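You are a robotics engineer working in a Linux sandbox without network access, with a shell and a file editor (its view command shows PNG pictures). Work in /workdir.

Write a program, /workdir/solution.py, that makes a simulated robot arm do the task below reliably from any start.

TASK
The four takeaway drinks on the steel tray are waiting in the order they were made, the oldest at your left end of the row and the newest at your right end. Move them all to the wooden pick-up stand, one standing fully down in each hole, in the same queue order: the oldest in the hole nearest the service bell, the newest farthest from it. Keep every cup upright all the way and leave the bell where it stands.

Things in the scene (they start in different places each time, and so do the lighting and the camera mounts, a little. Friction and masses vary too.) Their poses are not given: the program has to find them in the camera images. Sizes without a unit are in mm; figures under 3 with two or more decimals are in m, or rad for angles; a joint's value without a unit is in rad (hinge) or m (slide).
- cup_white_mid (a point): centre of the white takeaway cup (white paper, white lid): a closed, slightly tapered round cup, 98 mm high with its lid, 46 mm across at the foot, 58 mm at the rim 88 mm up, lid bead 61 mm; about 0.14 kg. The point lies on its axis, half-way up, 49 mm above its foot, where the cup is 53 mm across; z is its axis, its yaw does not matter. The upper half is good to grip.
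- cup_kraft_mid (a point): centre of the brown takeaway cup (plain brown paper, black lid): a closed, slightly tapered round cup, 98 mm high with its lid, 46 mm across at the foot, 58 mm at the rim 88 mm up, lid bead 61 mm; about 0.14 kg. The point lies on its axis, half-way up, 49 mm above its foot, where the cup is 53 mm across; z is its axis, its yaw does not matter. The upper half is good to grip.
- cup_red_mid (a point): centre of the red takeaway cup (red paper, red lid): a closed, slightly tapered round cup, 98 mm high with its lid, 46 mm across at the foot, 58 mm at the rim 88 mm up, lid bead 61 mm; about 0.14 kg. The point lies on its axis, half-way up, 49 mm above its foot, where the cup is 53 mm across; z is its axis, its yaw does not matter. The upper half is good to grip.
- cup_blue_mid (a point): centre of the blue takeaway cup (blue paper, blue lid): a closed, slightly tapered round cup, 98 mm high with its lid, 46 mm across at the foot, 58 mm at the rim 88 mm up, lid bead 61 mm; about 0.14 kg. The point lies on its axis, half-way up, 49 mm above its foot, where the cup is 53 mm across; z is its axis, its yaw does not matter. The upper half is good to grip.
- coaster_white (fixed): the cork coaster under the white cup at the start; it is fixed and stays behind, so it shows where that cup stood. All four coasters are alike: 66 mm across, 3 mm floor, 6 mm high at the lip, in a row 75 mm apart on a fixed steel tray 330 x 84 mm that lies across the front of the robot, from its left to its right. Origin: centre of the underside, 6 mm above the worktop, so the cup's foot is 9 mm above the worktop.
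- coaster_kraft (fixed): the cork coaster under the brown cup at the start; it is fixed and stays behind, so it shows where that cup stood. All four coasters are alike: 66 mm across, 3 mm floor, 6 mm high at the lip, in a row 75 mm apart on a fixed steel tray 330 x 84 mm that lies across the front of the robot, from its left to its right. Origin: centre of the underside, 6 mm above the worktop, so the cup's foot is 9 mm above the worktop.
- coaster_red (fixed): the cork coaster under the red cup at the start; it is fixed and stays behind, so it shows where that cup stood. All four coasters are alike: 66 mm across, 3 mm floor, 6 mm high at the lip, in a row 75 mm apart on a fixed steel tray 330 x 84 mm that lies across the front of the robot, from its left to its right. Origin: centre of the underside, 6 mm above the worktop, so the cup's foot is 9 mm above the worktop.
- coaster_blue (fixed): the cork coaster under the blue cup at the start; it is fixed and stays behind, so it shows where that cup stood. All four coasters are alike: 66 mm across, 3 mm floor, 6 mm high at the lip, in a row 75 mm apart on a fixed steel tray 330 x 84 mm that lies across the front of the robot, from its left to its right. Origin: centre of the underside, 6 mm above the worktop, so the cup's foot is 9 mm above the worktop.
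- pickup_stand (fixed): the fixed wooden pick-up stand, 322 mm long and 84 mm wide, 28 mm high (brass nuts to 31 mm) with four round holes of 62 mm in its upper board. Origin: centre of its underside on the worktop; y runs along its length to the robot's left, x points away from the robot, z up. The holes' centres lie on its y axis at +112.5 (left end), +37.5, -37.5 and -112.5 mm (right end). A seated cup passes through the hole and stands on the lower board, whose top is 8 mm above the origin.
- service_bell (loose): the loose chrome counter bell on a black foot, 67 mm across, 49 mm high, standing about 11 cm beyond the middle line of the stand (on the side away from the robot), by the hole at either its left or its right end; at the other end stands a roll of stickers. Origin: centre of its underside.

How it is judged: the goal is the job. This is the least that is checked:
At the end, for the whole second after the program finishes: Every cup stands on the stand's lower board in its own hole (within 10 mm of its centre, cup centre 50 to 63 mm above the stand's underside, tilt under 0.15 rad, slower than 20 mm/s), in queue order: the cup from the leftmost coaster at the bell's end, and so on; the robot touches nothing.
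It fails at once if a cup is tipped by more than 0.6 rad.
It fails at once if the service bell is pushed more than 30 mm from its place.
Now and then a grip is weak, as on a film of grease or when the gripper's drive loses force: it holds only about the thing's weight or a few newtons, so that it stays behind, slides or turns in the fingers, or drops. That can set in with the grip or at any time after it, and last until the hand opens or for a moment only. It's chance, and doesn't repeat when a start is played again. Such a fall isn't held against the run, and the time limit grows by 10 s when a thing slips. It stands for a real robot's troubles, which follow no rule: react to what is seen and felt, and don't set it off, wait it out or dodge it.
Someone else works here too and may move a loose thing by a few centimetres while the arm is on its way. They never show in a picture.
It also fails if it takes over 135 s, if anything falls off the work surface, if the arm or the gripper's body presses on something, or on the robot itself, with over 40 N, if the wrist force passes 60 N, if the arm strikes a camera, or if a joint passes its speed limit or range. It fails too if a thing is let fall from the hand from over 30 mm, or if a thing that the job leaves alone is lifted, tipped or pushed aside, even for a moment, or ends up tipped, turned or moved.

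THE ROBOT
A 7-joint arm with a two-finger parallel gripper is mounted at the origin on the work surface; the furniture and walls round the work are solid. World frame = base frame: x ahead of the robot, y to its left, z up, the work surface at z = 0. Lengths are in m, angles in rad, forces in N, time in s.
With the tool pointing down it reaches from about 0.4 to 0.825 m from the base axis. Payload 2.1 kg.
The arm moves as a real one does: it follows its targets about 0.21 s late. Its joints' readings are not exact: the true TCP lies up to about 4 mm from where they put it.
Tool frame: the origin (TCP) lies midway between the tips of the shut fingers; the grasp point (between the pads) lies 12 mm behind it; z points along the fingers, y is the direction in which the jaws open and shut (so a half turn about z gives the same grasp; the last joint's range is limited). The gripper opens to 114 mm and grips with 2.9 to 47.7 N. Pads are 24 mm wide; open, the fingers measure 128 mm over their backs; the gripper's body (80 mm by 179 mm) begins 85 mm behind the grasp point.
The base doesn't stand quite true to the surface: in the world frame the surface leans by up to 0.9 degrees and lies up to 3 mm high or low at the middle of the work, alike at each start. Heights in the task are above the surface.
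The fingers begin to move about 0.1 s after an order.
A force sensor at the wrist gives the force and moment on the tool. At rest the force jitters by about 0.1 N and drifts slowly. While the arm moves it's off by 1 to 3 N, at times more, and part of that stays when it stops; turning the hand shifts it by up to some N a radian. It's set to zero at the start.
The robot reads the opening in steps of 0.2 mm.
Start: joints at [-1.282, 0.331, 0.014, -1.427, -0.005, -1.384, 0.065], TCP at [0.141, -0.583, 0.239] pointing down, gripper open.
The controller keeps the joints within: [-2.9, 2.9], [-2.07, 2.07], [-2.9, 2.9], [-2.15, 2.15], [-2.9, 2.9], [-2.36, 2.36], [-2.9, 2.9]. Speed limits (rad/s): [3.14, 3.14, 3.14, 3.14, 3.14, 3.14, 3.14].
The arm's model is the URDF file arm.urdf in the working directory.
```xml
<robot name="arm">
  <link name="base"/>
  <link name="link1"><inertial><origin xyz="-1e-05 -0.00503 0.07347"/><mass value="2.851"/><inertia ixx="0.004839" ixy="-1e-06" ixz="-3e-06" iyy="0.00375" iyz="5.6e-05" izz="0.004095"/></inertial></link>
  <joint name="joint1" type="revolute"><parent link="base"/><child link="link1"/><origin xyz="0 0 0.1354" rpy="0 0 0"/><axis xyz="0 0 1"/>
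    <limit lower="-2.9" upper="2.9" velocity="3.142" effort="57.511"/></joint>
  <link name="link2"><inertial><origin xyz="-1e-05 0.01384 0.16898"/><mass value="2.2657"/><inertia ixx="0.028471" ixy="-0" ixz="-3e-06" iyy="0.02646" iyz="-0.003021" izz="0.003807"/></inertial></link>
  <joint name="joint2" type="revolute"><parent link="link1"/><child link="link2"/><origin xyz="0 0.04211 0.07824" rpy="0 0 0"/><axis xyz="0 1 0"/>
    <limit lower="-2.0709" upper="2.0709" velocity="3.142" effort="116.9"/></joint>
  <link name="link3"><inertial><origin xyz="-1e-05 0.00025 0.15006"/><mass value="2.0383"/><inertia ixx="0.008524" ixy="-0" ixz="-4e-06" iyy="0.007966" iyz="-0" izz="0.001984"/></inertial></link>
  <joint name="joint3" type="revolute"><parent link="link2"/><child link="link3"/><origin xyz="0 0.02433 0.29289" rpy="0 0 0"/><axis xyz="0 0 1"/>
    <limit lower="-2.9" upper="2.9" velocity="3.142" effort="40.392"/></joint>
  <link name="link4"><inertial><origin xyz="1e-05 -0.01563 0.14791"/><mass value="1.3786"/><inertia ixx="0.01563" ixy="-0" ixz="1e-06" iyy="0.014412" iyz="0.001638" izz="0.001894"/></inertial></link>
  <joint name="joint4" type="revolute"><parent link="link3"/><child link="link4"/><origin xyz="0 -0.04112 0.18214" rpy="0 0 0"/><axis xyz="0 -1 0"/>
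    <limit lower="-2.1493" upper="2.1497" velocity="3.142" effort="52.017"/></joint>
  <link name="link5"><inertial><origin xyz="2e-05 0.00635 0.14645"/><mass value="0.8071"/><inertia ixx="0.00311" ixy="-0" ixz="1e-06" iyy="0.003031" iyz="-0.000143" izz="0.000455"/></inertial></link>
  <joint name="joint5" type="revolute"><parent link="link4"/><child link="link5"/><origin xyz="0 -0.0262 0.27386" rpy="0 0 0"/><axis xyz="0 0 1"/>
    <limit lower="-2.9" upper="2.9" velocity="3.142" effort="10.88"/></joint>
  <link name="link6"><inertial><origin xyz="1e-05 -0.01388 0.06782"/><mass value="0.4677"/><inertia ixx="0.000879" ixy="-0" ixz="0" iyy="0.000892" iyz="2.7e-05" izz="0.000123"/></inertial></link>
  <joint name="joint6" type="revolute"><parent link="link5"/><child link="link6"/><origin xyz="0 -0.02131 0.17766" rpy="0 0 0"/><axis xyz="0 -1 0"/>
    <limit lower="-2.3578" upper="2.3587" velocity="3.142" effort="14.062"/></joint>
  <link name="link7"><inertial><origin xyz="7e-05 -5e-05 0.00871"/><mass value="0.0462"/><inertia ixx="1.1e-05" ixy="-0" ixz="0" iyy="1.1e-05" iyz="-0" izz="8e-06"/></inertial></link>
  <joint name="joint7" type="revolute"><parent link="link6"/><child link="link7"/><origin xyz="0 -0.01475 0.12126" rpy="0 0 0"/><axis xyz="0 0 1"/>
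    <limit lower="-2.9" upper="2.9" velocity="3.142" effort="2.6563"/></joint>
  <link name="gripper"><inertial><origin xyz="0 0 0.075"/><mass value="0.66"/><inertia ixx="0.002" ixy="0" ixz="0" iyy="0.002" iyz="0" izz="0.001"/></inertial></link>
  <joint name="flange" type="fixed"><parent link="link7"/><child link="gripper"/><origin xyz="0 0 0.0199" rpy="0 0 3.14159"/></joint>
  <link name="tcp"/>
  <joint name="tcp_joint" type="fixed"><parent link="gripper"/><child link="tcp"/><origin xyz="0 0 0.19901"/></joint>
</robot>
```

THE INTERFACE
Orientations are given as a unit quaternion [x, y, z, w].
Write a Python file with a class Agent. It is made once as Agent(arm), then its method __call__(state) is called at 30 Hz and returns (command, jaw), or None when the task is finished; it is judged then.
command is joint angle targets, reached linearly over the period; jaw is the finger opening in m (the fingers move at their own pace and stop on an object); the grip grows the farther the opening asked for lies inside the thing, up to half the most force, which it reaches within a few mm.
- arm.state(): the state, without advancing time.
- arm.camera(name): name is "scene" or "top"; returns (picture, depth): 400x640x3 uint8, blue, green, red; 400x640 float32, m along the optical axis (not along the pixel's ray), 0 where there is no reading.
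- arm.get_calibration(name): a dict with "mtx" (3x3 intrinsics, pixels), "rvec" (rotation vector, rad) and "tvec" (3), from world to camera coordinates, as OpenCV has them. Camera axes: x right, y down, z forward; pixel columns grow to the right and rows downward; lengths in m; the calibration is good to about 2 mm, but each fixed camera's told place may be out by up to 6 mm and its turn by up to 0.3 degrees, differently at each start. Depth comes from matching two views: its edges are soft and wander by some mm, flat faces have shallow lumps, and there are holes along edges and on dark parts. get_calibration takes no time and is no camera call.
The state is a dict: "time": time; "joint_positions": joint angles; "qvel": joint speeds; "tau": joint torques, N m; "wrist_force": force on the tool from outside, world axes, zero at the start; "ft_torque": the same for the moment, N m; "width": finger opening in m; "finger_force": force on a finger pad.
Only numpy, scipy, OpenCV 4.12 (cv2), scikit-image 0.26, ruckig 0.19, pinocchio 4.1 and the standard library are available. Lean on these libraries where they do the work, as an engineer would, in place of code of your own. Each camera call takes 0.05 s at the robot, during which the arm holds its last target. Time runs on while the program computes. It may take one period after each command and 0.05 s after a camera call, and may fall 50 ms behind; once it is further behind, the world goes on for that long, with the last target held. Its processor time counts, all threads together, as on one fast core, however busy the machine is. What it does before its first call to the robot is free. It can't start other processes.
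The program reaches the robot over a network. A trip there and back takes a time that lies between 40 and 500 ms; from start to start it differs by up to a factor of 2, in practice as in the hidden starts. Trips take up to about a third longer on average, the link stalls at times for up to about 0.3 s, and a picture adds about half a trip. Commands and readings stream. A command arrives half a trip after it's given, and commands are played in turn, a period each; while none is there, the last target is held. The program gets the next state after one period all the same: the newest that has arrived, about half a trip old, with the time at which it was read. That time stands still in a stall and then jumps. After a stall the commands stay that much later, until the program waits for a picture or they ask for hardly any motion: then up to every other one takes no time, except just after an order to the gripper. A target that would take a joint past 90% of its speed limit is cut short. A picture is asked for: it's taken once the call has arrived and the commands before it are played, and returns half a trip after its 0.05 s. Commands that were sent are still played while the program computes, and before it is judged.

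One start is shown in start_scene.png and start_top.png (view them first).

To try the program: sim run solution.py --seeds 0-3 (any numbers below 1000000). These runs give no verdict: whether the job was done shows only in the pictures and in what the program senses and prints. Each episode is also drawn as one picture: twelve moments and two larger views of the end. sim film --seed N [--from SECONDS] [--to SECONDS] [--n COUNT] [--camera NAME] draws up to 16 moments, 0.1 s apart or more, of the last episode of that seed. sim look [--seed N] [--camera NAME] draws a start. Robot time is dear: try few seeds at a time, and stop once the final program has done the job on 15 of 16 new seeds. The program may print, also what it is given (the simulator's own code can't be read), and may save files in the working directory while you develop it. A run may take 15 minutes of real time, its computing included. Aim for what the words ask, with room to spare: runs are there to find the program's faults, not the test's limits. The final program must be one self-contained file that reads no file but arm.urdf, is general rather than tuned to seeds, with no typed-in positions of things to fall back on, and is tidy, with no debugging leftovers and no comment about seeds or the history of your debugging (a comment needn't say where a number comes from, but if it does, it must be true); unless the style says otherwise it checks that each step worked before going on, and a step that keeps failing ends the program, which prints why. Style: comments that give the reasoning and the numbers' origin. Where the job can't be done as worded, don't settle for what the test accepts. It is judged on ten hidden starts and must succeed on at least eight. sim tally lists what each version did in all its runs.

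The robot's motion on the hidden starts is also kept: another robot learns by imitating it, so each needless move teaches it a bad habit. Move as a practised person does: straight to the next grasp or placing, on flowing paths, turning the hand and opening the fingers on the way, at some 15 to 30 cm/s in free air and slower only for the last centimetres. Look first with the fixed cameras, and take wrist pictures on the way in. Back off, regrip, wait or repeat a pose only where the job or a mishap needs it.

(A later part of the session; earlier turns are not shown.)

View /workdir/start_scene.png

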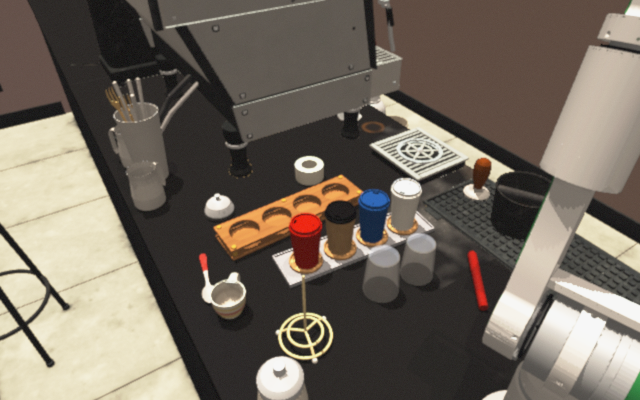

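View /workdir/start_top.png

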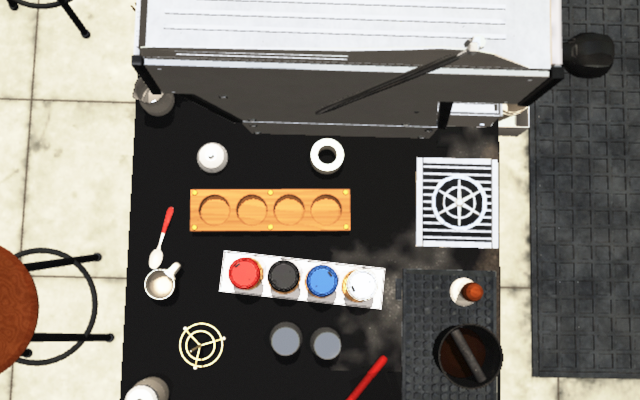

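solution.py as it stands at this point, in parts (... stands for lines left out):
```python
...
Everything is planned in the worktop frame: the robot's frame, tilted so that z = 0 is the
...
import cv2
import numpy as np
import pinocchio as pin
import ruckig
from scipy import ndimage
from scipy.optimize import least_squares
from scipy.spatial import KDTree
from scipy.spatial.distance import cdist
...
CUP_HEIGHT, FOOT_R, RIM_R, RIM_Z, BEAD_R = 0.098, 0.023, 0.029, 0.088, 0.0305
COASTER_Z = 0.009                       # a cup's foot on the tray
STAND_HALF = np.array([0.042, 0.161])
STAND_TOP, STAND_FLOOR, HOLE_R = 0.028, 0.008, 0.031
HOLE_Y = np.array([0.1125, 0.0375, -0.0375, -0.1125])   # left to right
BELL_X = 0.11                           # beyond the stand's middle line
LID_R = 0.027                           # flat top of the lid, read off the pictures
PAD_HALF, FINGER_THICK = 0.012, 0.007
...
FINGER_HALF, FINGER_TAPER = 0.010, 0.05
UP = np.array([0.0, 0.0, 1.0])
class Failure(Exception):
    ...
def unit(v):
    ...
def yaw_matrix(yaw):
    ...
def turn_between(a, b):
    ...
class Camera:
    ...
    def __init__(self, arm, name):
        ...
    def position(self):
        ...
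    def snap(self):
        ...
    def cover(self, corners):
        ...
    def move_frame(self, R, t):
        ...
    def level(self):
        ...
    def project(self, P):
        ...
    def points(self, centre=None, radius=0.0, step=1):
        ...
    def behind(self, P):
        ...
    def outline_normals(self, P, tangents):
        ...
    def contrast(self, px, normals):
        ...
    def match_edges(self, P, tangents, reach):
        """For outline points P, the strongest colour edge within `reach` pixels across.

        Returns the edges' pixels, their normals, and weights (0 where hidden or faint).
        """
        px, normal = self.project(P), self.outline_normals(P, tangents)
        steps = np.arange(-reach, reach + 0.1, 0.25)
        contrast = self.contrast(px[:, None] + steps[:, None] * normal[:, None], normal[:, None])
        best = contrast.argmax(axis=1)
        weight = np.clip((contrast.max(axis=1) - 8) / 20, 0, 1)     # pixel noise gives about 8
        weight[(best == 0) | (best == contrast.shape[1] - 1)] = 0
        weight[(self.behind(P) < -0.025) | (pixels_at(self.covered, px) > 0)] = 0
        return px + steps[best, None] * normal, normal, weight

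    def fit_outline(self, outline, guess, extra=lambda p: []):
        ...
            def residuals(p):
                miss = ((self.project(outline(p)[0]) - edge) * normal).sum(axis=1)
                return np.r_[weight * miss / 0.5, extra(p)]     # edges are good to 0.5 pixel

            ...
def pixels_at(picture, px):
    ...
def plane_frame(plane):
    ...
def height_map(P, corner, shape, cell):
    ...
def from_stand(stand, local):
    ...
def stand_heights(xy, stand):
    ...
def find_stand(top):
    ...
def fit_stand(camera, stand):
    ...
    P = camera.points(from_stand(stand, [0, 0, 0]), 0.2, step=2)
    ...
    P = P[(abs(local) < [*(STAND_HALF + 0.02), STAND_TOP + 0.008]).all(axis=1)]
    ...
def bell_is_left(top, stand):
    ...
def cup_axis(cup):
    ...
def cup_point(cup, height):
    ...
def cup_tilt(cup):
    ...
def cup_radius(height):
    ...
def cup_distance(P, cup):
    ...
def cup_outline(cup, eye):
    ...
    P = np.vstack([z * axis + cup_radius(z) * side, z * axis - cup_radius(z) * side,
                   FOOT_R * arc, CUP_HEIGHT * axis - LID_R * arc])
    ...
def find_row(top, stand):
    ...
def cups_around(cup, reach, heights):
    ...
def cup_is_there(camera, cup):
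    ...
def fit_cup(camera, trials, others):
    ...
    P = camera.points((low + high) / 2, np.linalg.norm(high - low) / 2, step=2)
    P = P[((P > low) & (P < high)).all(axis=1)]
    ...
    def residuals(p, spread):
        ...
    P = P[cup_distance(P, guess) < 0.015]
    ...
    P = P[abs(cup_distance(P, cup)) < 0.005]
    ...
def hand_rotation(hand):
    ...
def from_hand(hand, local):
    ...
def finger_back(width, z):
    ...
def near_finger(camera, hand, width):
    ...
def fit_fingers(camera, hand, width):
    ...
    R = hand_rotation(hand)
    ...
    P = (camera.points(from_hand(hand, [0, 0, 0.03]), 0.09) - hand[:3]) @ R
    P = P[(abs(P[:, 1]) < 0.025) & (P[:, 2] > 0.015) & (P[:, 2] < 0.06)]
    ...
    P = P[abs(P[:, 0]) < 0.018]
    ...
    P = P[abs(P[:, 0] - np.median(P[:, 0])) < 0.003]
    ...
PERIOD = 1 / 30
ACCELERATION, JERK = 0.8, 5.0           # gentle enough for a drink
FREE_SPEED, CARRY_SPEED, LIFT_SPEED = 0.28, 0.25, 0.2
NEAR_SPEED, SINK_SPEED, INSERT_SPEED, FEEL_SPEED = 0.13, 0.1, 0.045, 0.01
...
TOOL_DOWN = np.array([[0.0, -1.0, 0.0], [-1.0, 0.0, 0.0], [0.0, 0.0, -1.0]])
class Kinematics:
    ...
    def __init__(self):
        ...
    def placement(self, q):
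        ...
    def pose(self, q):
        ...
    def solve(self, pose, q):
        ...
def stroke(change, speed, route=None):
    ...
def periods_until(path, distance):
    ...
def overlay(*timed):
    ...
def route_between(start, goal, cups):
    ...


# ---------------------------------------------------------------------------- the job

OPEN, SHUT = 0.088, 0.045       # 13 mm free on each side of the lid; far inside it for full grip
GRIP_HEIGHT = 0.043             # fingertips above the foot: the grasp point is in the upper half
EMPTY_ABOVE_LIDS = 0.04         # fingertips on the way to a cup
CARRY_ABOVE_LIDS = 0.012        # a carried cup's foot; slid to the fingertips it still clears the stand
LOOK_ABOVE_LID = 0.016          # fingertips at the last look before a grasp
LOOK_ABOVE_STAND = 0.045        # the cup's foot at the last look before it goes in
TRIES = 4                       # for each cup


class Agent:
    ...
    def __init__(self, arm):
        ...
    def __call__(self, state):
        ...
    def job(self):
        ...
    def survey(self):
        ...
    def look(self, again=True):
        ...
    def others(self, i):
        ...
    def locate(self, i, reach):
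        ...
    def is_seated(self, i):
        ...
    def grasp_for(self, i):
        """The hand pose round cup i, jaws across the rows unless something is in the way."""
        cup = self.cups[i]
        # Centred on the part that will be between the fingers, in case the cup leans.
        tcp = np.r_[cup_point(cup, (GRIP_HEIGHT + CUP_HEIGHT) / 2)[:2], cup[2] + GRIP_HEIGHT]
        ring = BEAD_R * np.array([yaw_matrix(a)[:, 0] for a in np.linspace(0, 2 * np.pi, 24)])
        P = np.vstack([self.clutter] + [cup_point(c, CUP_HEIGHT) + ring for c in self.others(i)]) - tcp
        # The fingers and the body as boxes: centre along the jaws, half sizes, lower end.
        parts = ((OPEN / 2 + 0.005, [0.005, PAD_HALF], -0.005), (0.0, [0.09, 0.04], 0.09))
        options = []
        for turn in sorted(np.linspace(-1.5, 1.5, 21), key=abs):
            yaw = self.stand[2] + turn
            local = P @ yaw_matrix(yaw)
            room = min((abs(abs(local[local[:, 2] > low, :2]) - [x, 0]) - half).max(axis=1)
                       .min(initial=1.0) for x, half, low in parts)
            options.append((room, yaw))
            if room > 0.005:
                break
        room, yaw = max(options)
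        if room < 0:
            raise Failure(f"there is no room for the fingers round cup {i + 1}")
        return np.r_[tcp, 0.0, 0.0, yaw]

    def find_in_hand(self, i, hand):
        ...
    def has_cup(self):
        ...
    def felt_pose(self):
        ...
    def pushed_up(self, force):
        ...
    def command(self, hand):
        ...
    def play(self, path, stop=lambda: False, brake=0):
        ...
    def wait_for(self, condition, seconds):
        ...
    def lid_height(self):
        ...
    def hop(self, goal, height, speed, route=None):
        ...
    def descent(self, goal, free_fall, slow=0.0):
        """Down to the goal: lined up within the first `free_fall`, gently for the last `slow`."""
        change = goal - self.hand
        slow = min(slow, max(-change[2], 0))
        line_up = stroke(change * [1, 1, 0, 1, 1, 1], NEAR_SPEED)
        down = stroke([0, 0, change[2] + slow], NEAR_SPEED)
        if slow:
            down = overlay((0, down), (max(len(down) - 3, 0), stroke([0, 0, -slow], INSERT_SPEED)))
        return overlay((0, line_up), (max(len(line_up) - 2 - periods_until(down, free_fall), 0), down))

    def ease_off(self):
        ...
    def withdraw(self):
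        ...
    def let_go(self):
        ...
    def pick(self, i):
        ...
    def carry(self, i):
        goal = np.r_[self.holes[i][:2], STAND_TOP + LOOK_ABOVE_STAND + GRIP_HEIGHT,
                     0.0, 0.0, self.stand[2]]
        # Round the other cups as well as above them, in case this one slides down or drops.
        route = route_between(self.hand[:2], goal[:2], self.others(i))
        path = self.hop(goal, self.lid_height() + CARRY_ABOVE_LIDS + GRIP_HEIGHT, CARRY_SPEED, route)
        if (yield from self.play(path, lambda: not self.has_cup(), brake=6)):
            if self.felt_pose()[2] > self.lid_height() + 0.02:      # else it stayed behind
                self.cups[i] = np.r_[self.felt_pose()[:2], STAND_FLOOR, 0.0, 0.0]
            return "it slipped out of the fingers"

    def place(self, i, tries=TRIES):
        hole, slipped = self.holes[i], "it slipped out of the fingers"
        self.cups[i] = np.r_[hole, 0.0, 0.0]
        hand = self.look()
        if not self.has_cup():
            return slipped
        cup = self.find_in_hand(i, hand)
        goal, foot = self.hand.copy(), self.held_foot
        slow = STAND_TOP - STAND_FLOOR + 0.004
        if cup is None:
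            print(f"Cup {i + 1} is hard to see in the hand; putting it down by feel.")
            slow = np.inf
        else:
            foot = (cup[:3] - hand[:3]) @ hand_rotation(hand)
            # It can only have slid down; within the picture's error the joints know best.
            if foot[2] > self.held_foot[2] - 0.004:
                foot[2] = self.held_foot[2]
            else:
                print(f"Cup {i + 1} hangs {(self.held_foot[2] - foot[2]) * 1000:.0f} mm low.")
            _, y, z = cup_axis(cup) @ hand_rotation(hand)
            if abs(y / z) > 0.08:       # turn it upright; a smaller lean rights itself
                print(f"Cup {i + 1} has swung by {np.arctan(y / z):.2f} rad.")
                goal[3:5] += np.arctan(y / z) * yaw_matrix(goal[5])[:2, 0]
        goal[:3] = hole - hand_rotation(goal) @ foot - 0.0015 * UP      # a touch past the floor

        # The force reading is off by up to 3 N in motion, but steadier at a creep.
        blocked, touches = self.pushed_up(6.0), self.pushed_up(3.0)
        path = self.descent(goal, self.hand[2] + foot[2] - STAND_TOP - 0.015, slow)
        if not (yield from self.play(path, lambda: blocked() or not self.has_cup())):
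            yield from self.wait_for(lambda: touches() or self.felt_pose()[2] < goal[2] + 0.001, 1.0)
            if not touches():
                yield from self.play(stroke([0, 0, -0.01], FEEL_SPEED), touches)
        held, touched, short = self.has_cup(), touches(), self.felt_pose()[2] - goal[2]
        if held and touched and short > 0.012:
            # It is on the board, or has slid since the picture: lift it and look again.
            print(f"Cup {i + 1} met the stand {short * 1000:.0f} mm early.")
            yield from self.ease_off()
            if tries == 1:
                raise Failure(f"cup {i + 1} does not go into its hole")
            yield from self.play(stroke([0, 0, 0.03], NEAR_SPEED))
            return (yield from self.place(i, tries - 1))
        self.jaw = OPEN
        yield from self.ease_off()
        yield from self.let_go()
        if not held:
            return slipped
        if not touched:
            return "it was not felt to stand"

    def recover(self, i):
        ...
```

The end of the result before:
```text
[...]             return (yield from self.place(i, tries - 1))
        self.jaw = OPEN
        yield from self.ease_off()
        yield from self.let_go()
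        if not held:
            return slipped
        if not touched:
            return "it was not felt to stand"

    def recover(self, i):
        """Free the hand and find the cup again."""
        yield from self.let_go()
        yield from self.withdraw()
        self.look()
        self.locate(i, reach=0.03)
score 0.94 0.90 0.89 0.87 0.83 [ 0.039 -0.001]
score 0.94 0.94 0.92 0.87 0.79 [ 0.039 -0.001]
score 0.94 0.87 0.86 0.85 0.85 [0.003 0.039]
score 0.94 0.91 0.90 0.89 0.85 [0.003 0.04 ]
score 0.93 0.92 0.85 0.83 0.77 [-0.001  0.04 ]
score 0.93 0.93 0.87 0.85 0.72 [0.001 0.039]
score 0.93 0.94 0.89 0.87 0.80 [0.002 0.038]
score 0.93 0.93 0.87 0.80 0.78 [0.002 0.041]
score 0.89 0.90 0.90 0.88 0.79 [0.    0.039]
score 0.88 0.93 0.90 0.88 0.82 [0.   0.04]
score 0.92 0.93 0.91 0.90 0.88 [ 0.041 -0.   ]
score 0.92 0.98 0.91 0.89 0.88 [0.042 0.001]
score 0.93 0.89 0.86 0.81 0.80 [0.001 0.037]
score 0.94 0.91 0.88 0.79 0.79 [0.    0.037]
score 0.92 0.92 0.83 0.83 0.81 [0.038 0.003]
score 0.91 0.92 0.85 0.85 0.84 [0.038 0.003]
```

```bash
cd /workdir; python - <<'E'
s=open('solution.py').read()
def rep(a,b):
    global s
    assert a in s,a
    s=s.replace(a,b)
rep("# a carried cup's foot; slid to the fingertips it still clears the stand","# a carried cup's foot; even slid right down it clears the stand")
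rep('''        P = np.vstack([self.clutter] + [cup_point(c, CUP_HEIGHT) + ring for c in self.others(i)]) - tcp
''','''        lids = [cup_point(other, CUP_HEIGHT) + ring for other in self.others(i)]
        P = np.vstack([self.clutter, *lids]) - tcp
''')
rep('''        return overlay((0, line_up), (max(len(line_up) - 2 - periods_until(down, free_fall), 0), down))
''','''        sets_off = max(len(line_up) - 2 - periods_until(down, leeway), 0)
        return overlay((0, line_up), (sets_off, down))
''')
s=s.replace("free_fall","leeway")
rep('''        path = self.hop(goal, self.lid_height() + CARRY_ABOVE_LIDS + GRIP_HEIGHT, CARRY_SPEED, route)
''','''        height = self.lid_height() + CARRY_ABOVE_LIDS + GRIP_HEIGHT
        path = self.hop(goal, height, CARRY_SPEED, route)
''')
rep("self.felt_pose()[2] < goal[2] + 0.001, 1.0)","self.felt_pose()[2] - goal[2] < 1e-3, 1.0)")
rep("# pixel noise gives about 8","# faint edges may be noise")
rep("# edges are good to 0.5 pixel","# an edge is trusted to 0.5 pixel")
open('solution.py','w').write(s)
E
wc -l solution.py; python -m pyflakes solution.py 2>&1|head; sim run solution.py --seeds 100-107
```

```text
855 solution.py
seed 100: ran (32.26 s)
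  peaks (forces smoothed over 0.04 s; joint_speed as a share of its limit): {'wrist_N': 5.85, 'joint_speed': 0.26}
  printed:
    All four cups stand in their holes.
seed 101: ran (33.11 s)
  peaks (forces smoothed over 0.04 s; joint_speed as a share of its limit): {'wrist_N': 5.31, 'joint_speed': 0.26}
  printed:
    All four cups stand in their holes.
seed 102: ran (34.19 s, 0.08 s of it while the program computed)
  peaks (forces smoothed over 0.04 s; joint_speed as a share of its limit): {'wrist_N': 7.07, 'joint_speed': 0.27}
  printed:
    All four cups stand in their holes.
seed 103: ran (32.32 s, 0.06 s of it while the program computed)
  peaks (forces smoothed over 0.04 s; joint_speed as a share of its limit): {'wrist_N': 4.5, 'joint_speed': 0.28}
  printed:
    All four cups stand in their holes.
seed 104: ran (33.83 s, 0.06 s of it while the program computed)
  peaks (forces smoothed over 0.04 s; joint_speed as a share of its limit): {'wrist_N': 8.63, 'joint_speed': 0.27}
  printed:
    Cup 2 hangs 6 mm low.
    Cup 4 hangs 5 mm low.
    All four cups stand in their holes.
seed 105: ran (34.66 s)
  peaks (forces smoothed over 0.04 s; joint_speed as a share of its limit): {'wrist_N': 7.11, 'joint_speed': 0.27}
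  printed:
    Cup 4 hangs 4 mm low.
    All four cups stand in their holes.
seed 106: ran (33.37 s, 0.1 s of it while the program computed)
  peaks (forces smoothed over 0.04 s; joint_speed as a share of its limit): {'wrist_N': 4.39, 'joint_speed': 0.26}
  printed:
    All four cups stand in their holes.
seed 107: ran (32.44 s)
  peaks (forces smoothed over 0.04 s; joint_speed as a share of its limit): {'wrist_N': 6.88, 'joint_speed': 0.27}
  printed:
    Cup 1 hangs 5 mm low.
    All four cups stand in their holes.
seed 100 drawn, picture: /workdir/pics/film_41_100.png
seed 101 drawn, picture: /workdir/pics/film_41_101.png
seed 102 drawn, picture: /workdir/pics/film_41_102.png
seed 103 drawn, picture: /workdir/pics/film_41_103.png
seed 104 drawn, picture: /workdir/pics/film_41_104.png
seed 105 drawn, picture: /workdir/pics/film_41_105.png
seed 106 drawn, picture: /workdir/pics/film_41_106.png
seed 107 drawn, picture: /workdir/pics/film_41_107.png
8 run
```

```bash
cd /workdir; sim run solution.py --seeds 108-115; sim tally; python - <<'E'
import cv2,glob,numpy as np
T=[]
for s in range(100,116):
    I=cv2.imread(glob.glob(f'pics/film_*_{s}.png')[0])
    a=cv2.resize(I[60:170,80:220],(420,330),interpolation=2);b=cv2.resize(I[795:1015,760:1040],(420,330),interpolation=2)
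    cv2.putText(a,str(s),(5,25),0,.8,(0,255,255),2);T.append(np.hstack([a,b]))
for k in (0,1): cv2.imwrite(f'pics/ends{k}.png',np.vstack([np.hstack(T[i:i+2]) for i in range(8*k,8*k+8,2)]))
E
```

View /workdir/pics/ends0.png

View /workdir/pics/ends1.png

```text
seed 108: ran (33.05 s, 0.11 s of it while the program computed)
  peaks (forces smoothed over 0.04 s; joint_speed as a share of its limit): {'wrist_N': 7.14, 'joint_speed': 0.28}
  printed:
    All four cups stand in their holes.
seed 109: ran (33.07 s, 0.05 s of it while the program computed)
  peaks (forces smoothed over 0.04 s; joint_speed as a share of its limit): {'wrist_N': 6.44, 'joint_speed': 0.28}
  printed:
    All four cups stand in their holes.
seed 110: ran (31.18 s, 0.05 s of it while the program computed)
  peaks (forces smoothed over 0.04 s; joint_speed as a share of its limit): {'wrist_N': 5.35, 'joint_speed': 0.26}
  printed:
    All four cups stand in their holes.
seed 111: ran (31.57 s)
  peaks (forces smoothed over 0.04 s; joint_speed as a share of its limit): {'wrist_N': 4.83, 'joint_speed': 0.26}
  printed:
    All four cups stand in their holes.
seed 112: ran (33.14 s)
  peaks (forces smoothed over 0.04 s; joint_speed as a share of its limit): {'wrist_N': 6.7, 'joint_speed': 0.28}
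  printed:
    Cup 3 hangs 5 mm low.
    All four cups stand in their holes.
seed 113: ran (31.91 s)
  peaks (forces smoothed over 0.04 s; joint_speed as a share of its limit): {'wrist_N': 5.99, 'joint_speed': 0.27}
  printed:
    All four cups stand in their holes.
seed 114: ran (33.27 s)
  peaks (forces smoothed over 0.04 s; joint_speed as a share of its limit): {'wrist_N': 5.21, 'joint_speed': 0.26}
  printed:
    All four cups stand in their holes.
seed 115: ran (31.49 s, 0.05 s of it while the program computed)
  peaks (forces smoothed over 0.04 s; joint_speed as a share of its limit): {'wrist_N': 3.66, 'joint_speed': 0.27}
  printed:
    All four cups stand in their holes.
seed 108 drawn, picture: /workdir/pics/film_49_108.png
seed 109 drawn, picture: /workdir/pics/film_49_109.png
seed 110 drawn, picture: /workdir/pics/film_49_110.png
seed 111 drawn, picture: /workdir/pics/film_49_111.png
seed 112 drawn, picture: /workdir/pics/film_49_112.png
seed 113 drawn, picture: /workdir/pics/film_49_113.png
seed 114 drawn, picture: /workdir/pics/film_49_114.png
seed 115 drawn, picture: /workdir/pics/film_49_115.png
8 run
version 1, cap.py: 8 runs, on seeds 0-7; peak wrist force 0 N, highest fall 0 mm, largest shift of a thing to be left alone 0 mm
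version 2, run.py: 1 runs, on seeds 0; peak wrist force 10 N, highest fall 0 mm, largest shift of a thing to be left alone 0 mm
version 3, run.py: 4 runs, on seeds 0-3; peak wrist force 10 N, highest fall 0 mm, largest shift of a thing to be left alone 0 mm
version 4, run.py: 8 runs, on seeds 4-11; peak wrist force 28 N, highest fall 0 mm, largest shift of a thing to be left alone 0 mm
version 5, run.py: 8 runs, on seeds 10,12-18; peak wrist force 9 N, highest fall 0 mm, largest shift of a thing to be left alone 0 mm
version 6, run.py: 2 runs, on seeds 1,9; peak wrist force 26 N, highest fall 0 mm, largest shift of a thing to be left alone 0 mm
version 7, run.py: 2 runs, on seeds 2,7; peak wrist force 22 N, highest fall 0 mm, largest shift of a thing to be left alone 0 mm
version 8, solution.py as it stands: 16 runs, on seeds 100-115; peak wrist force 9 N, highest fall 0 mm, largest shift of a thing to be left alone 0 mm
```

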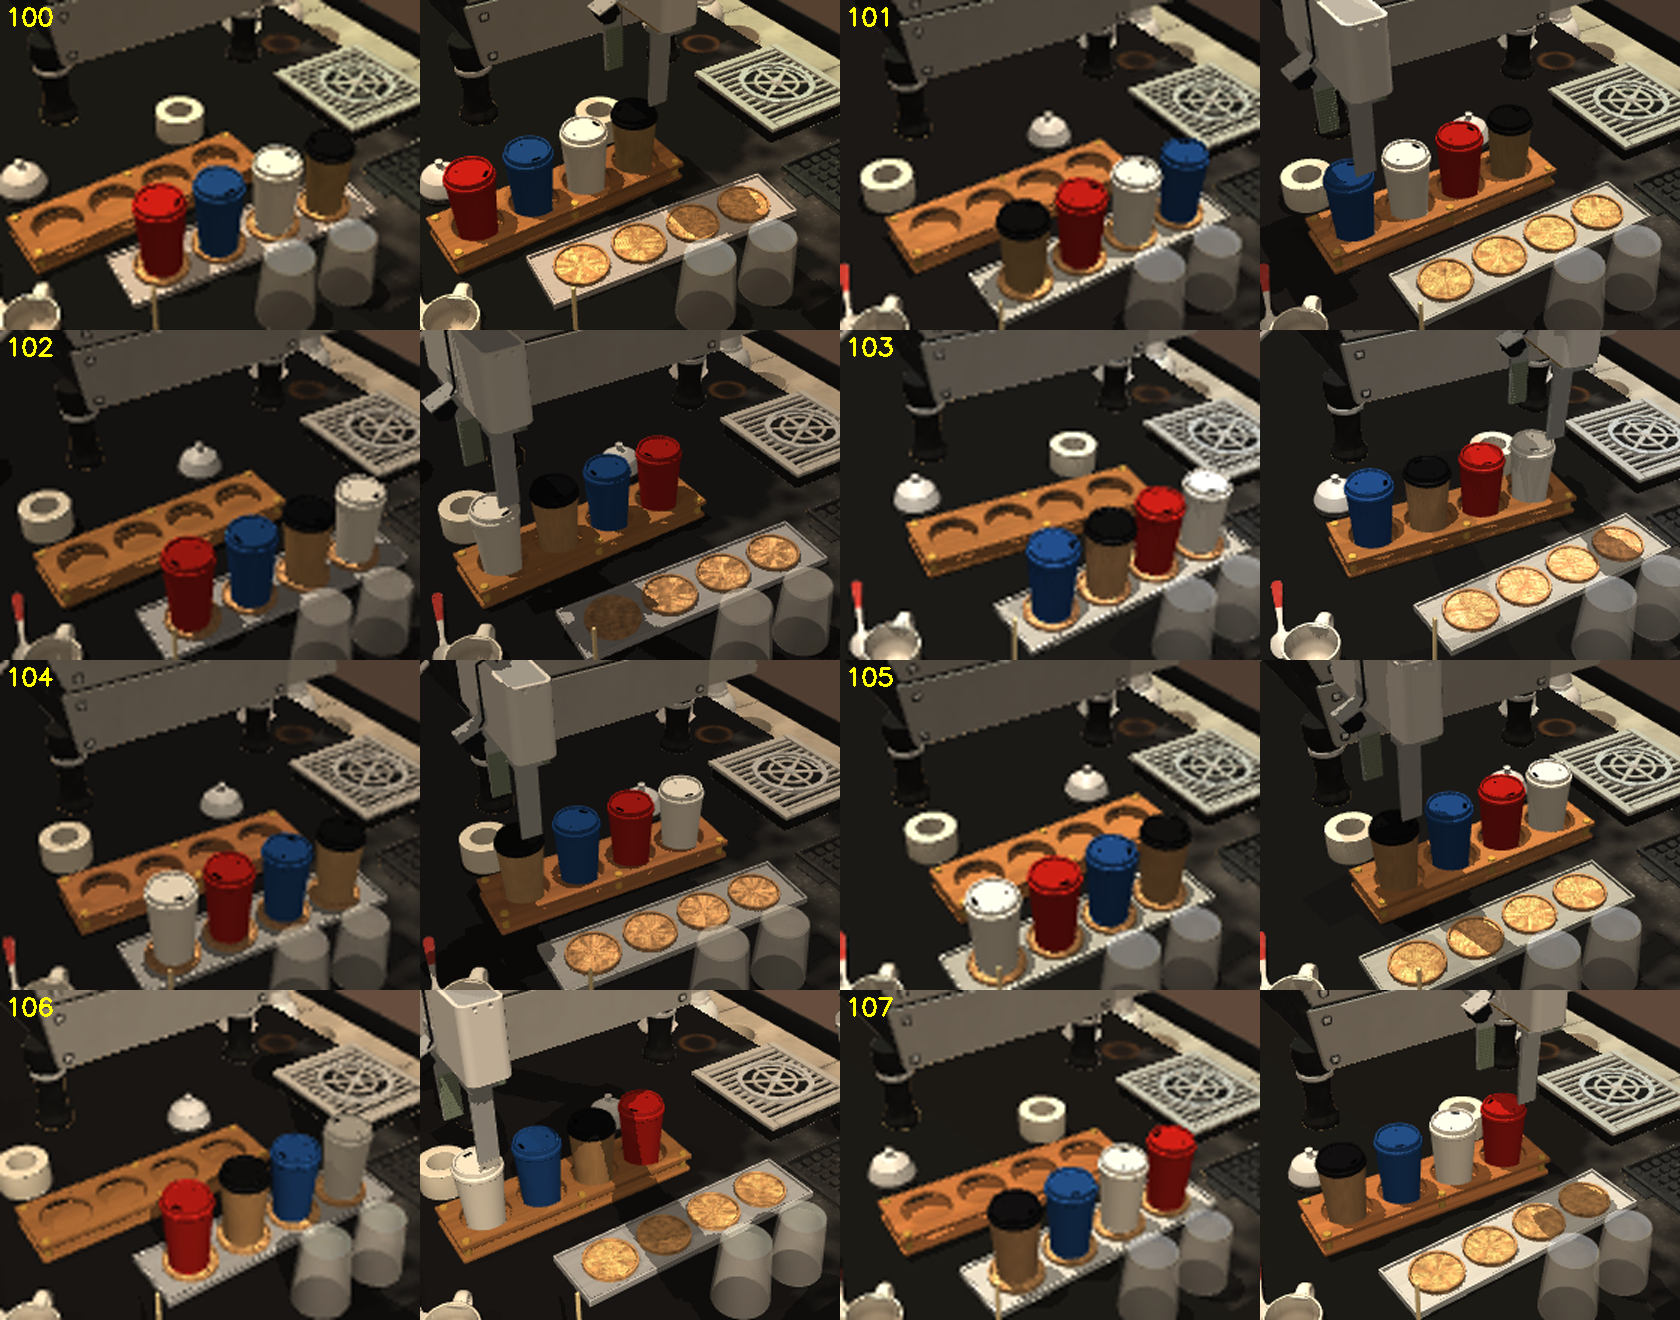

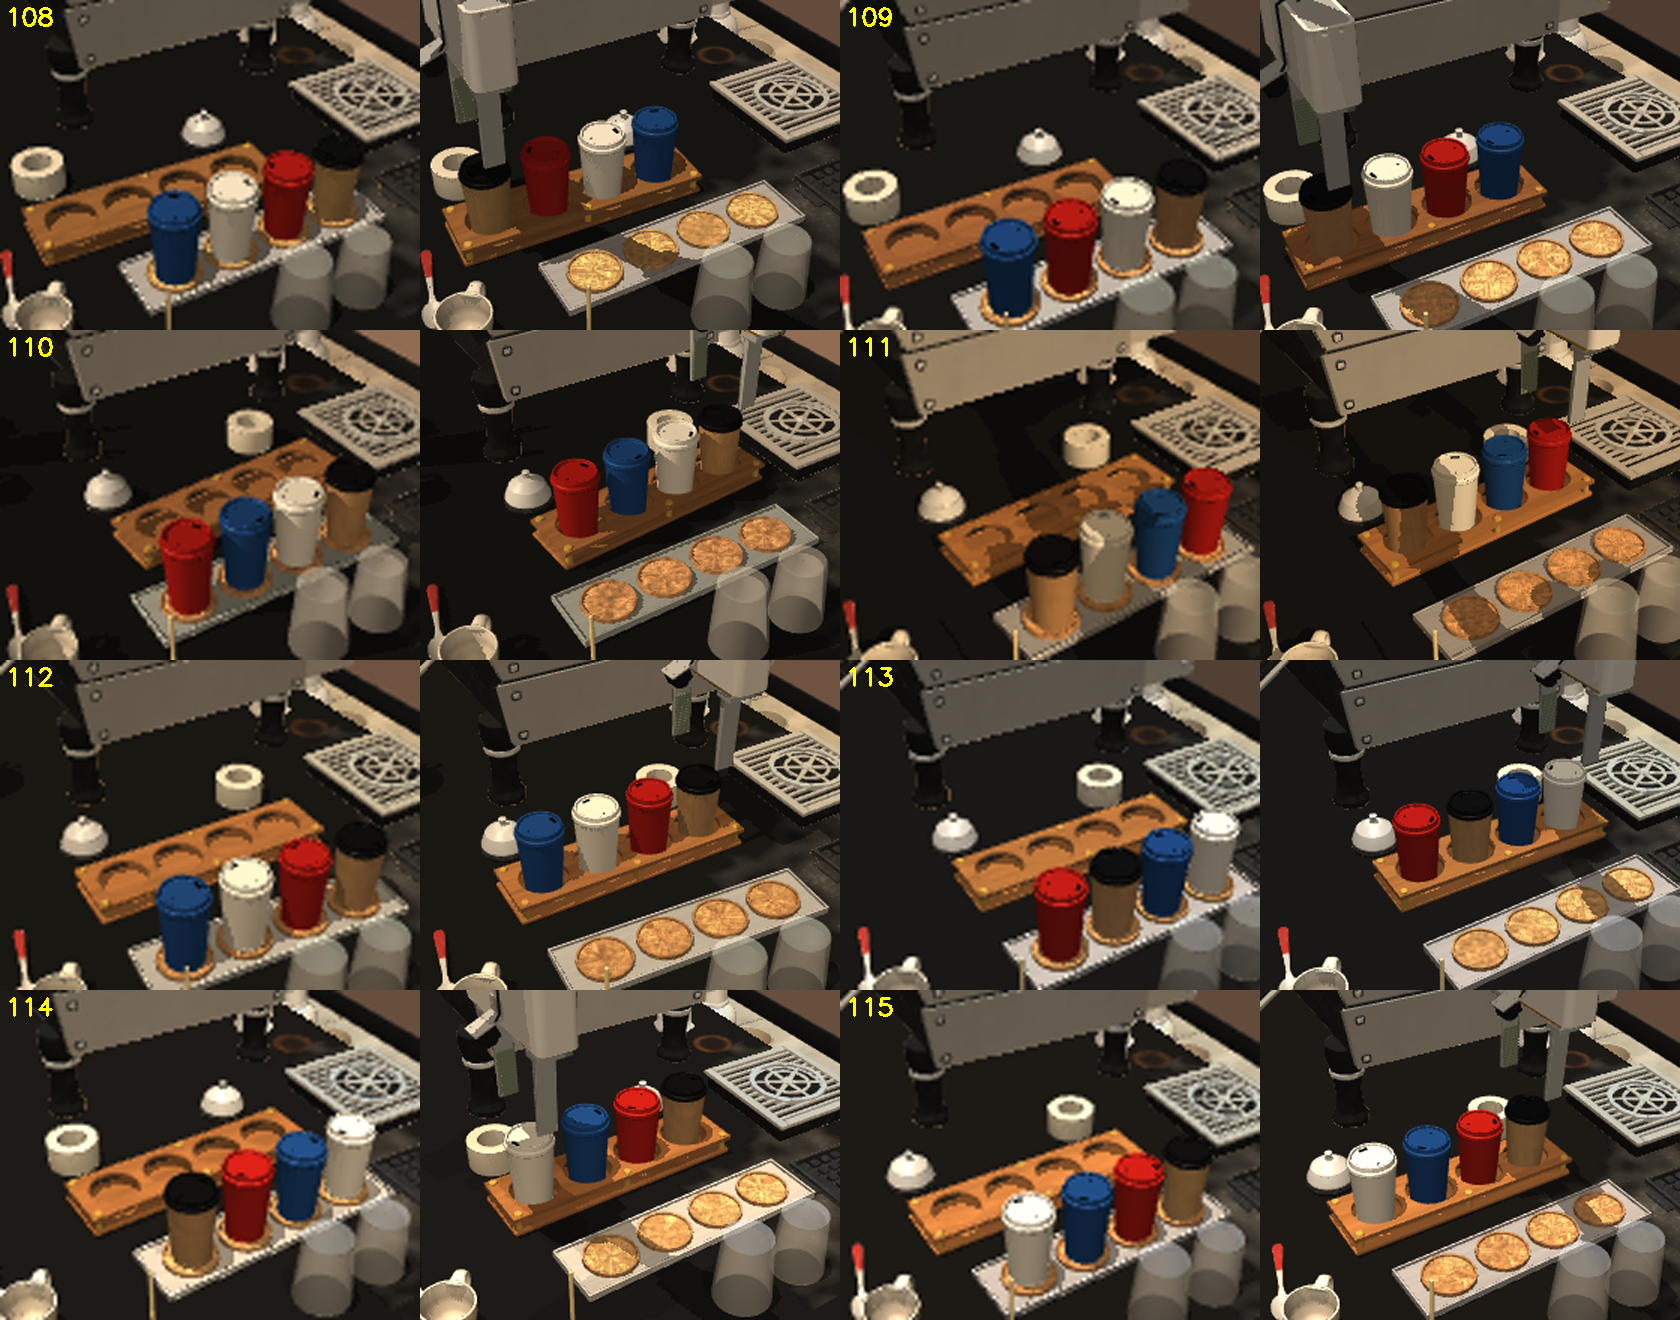

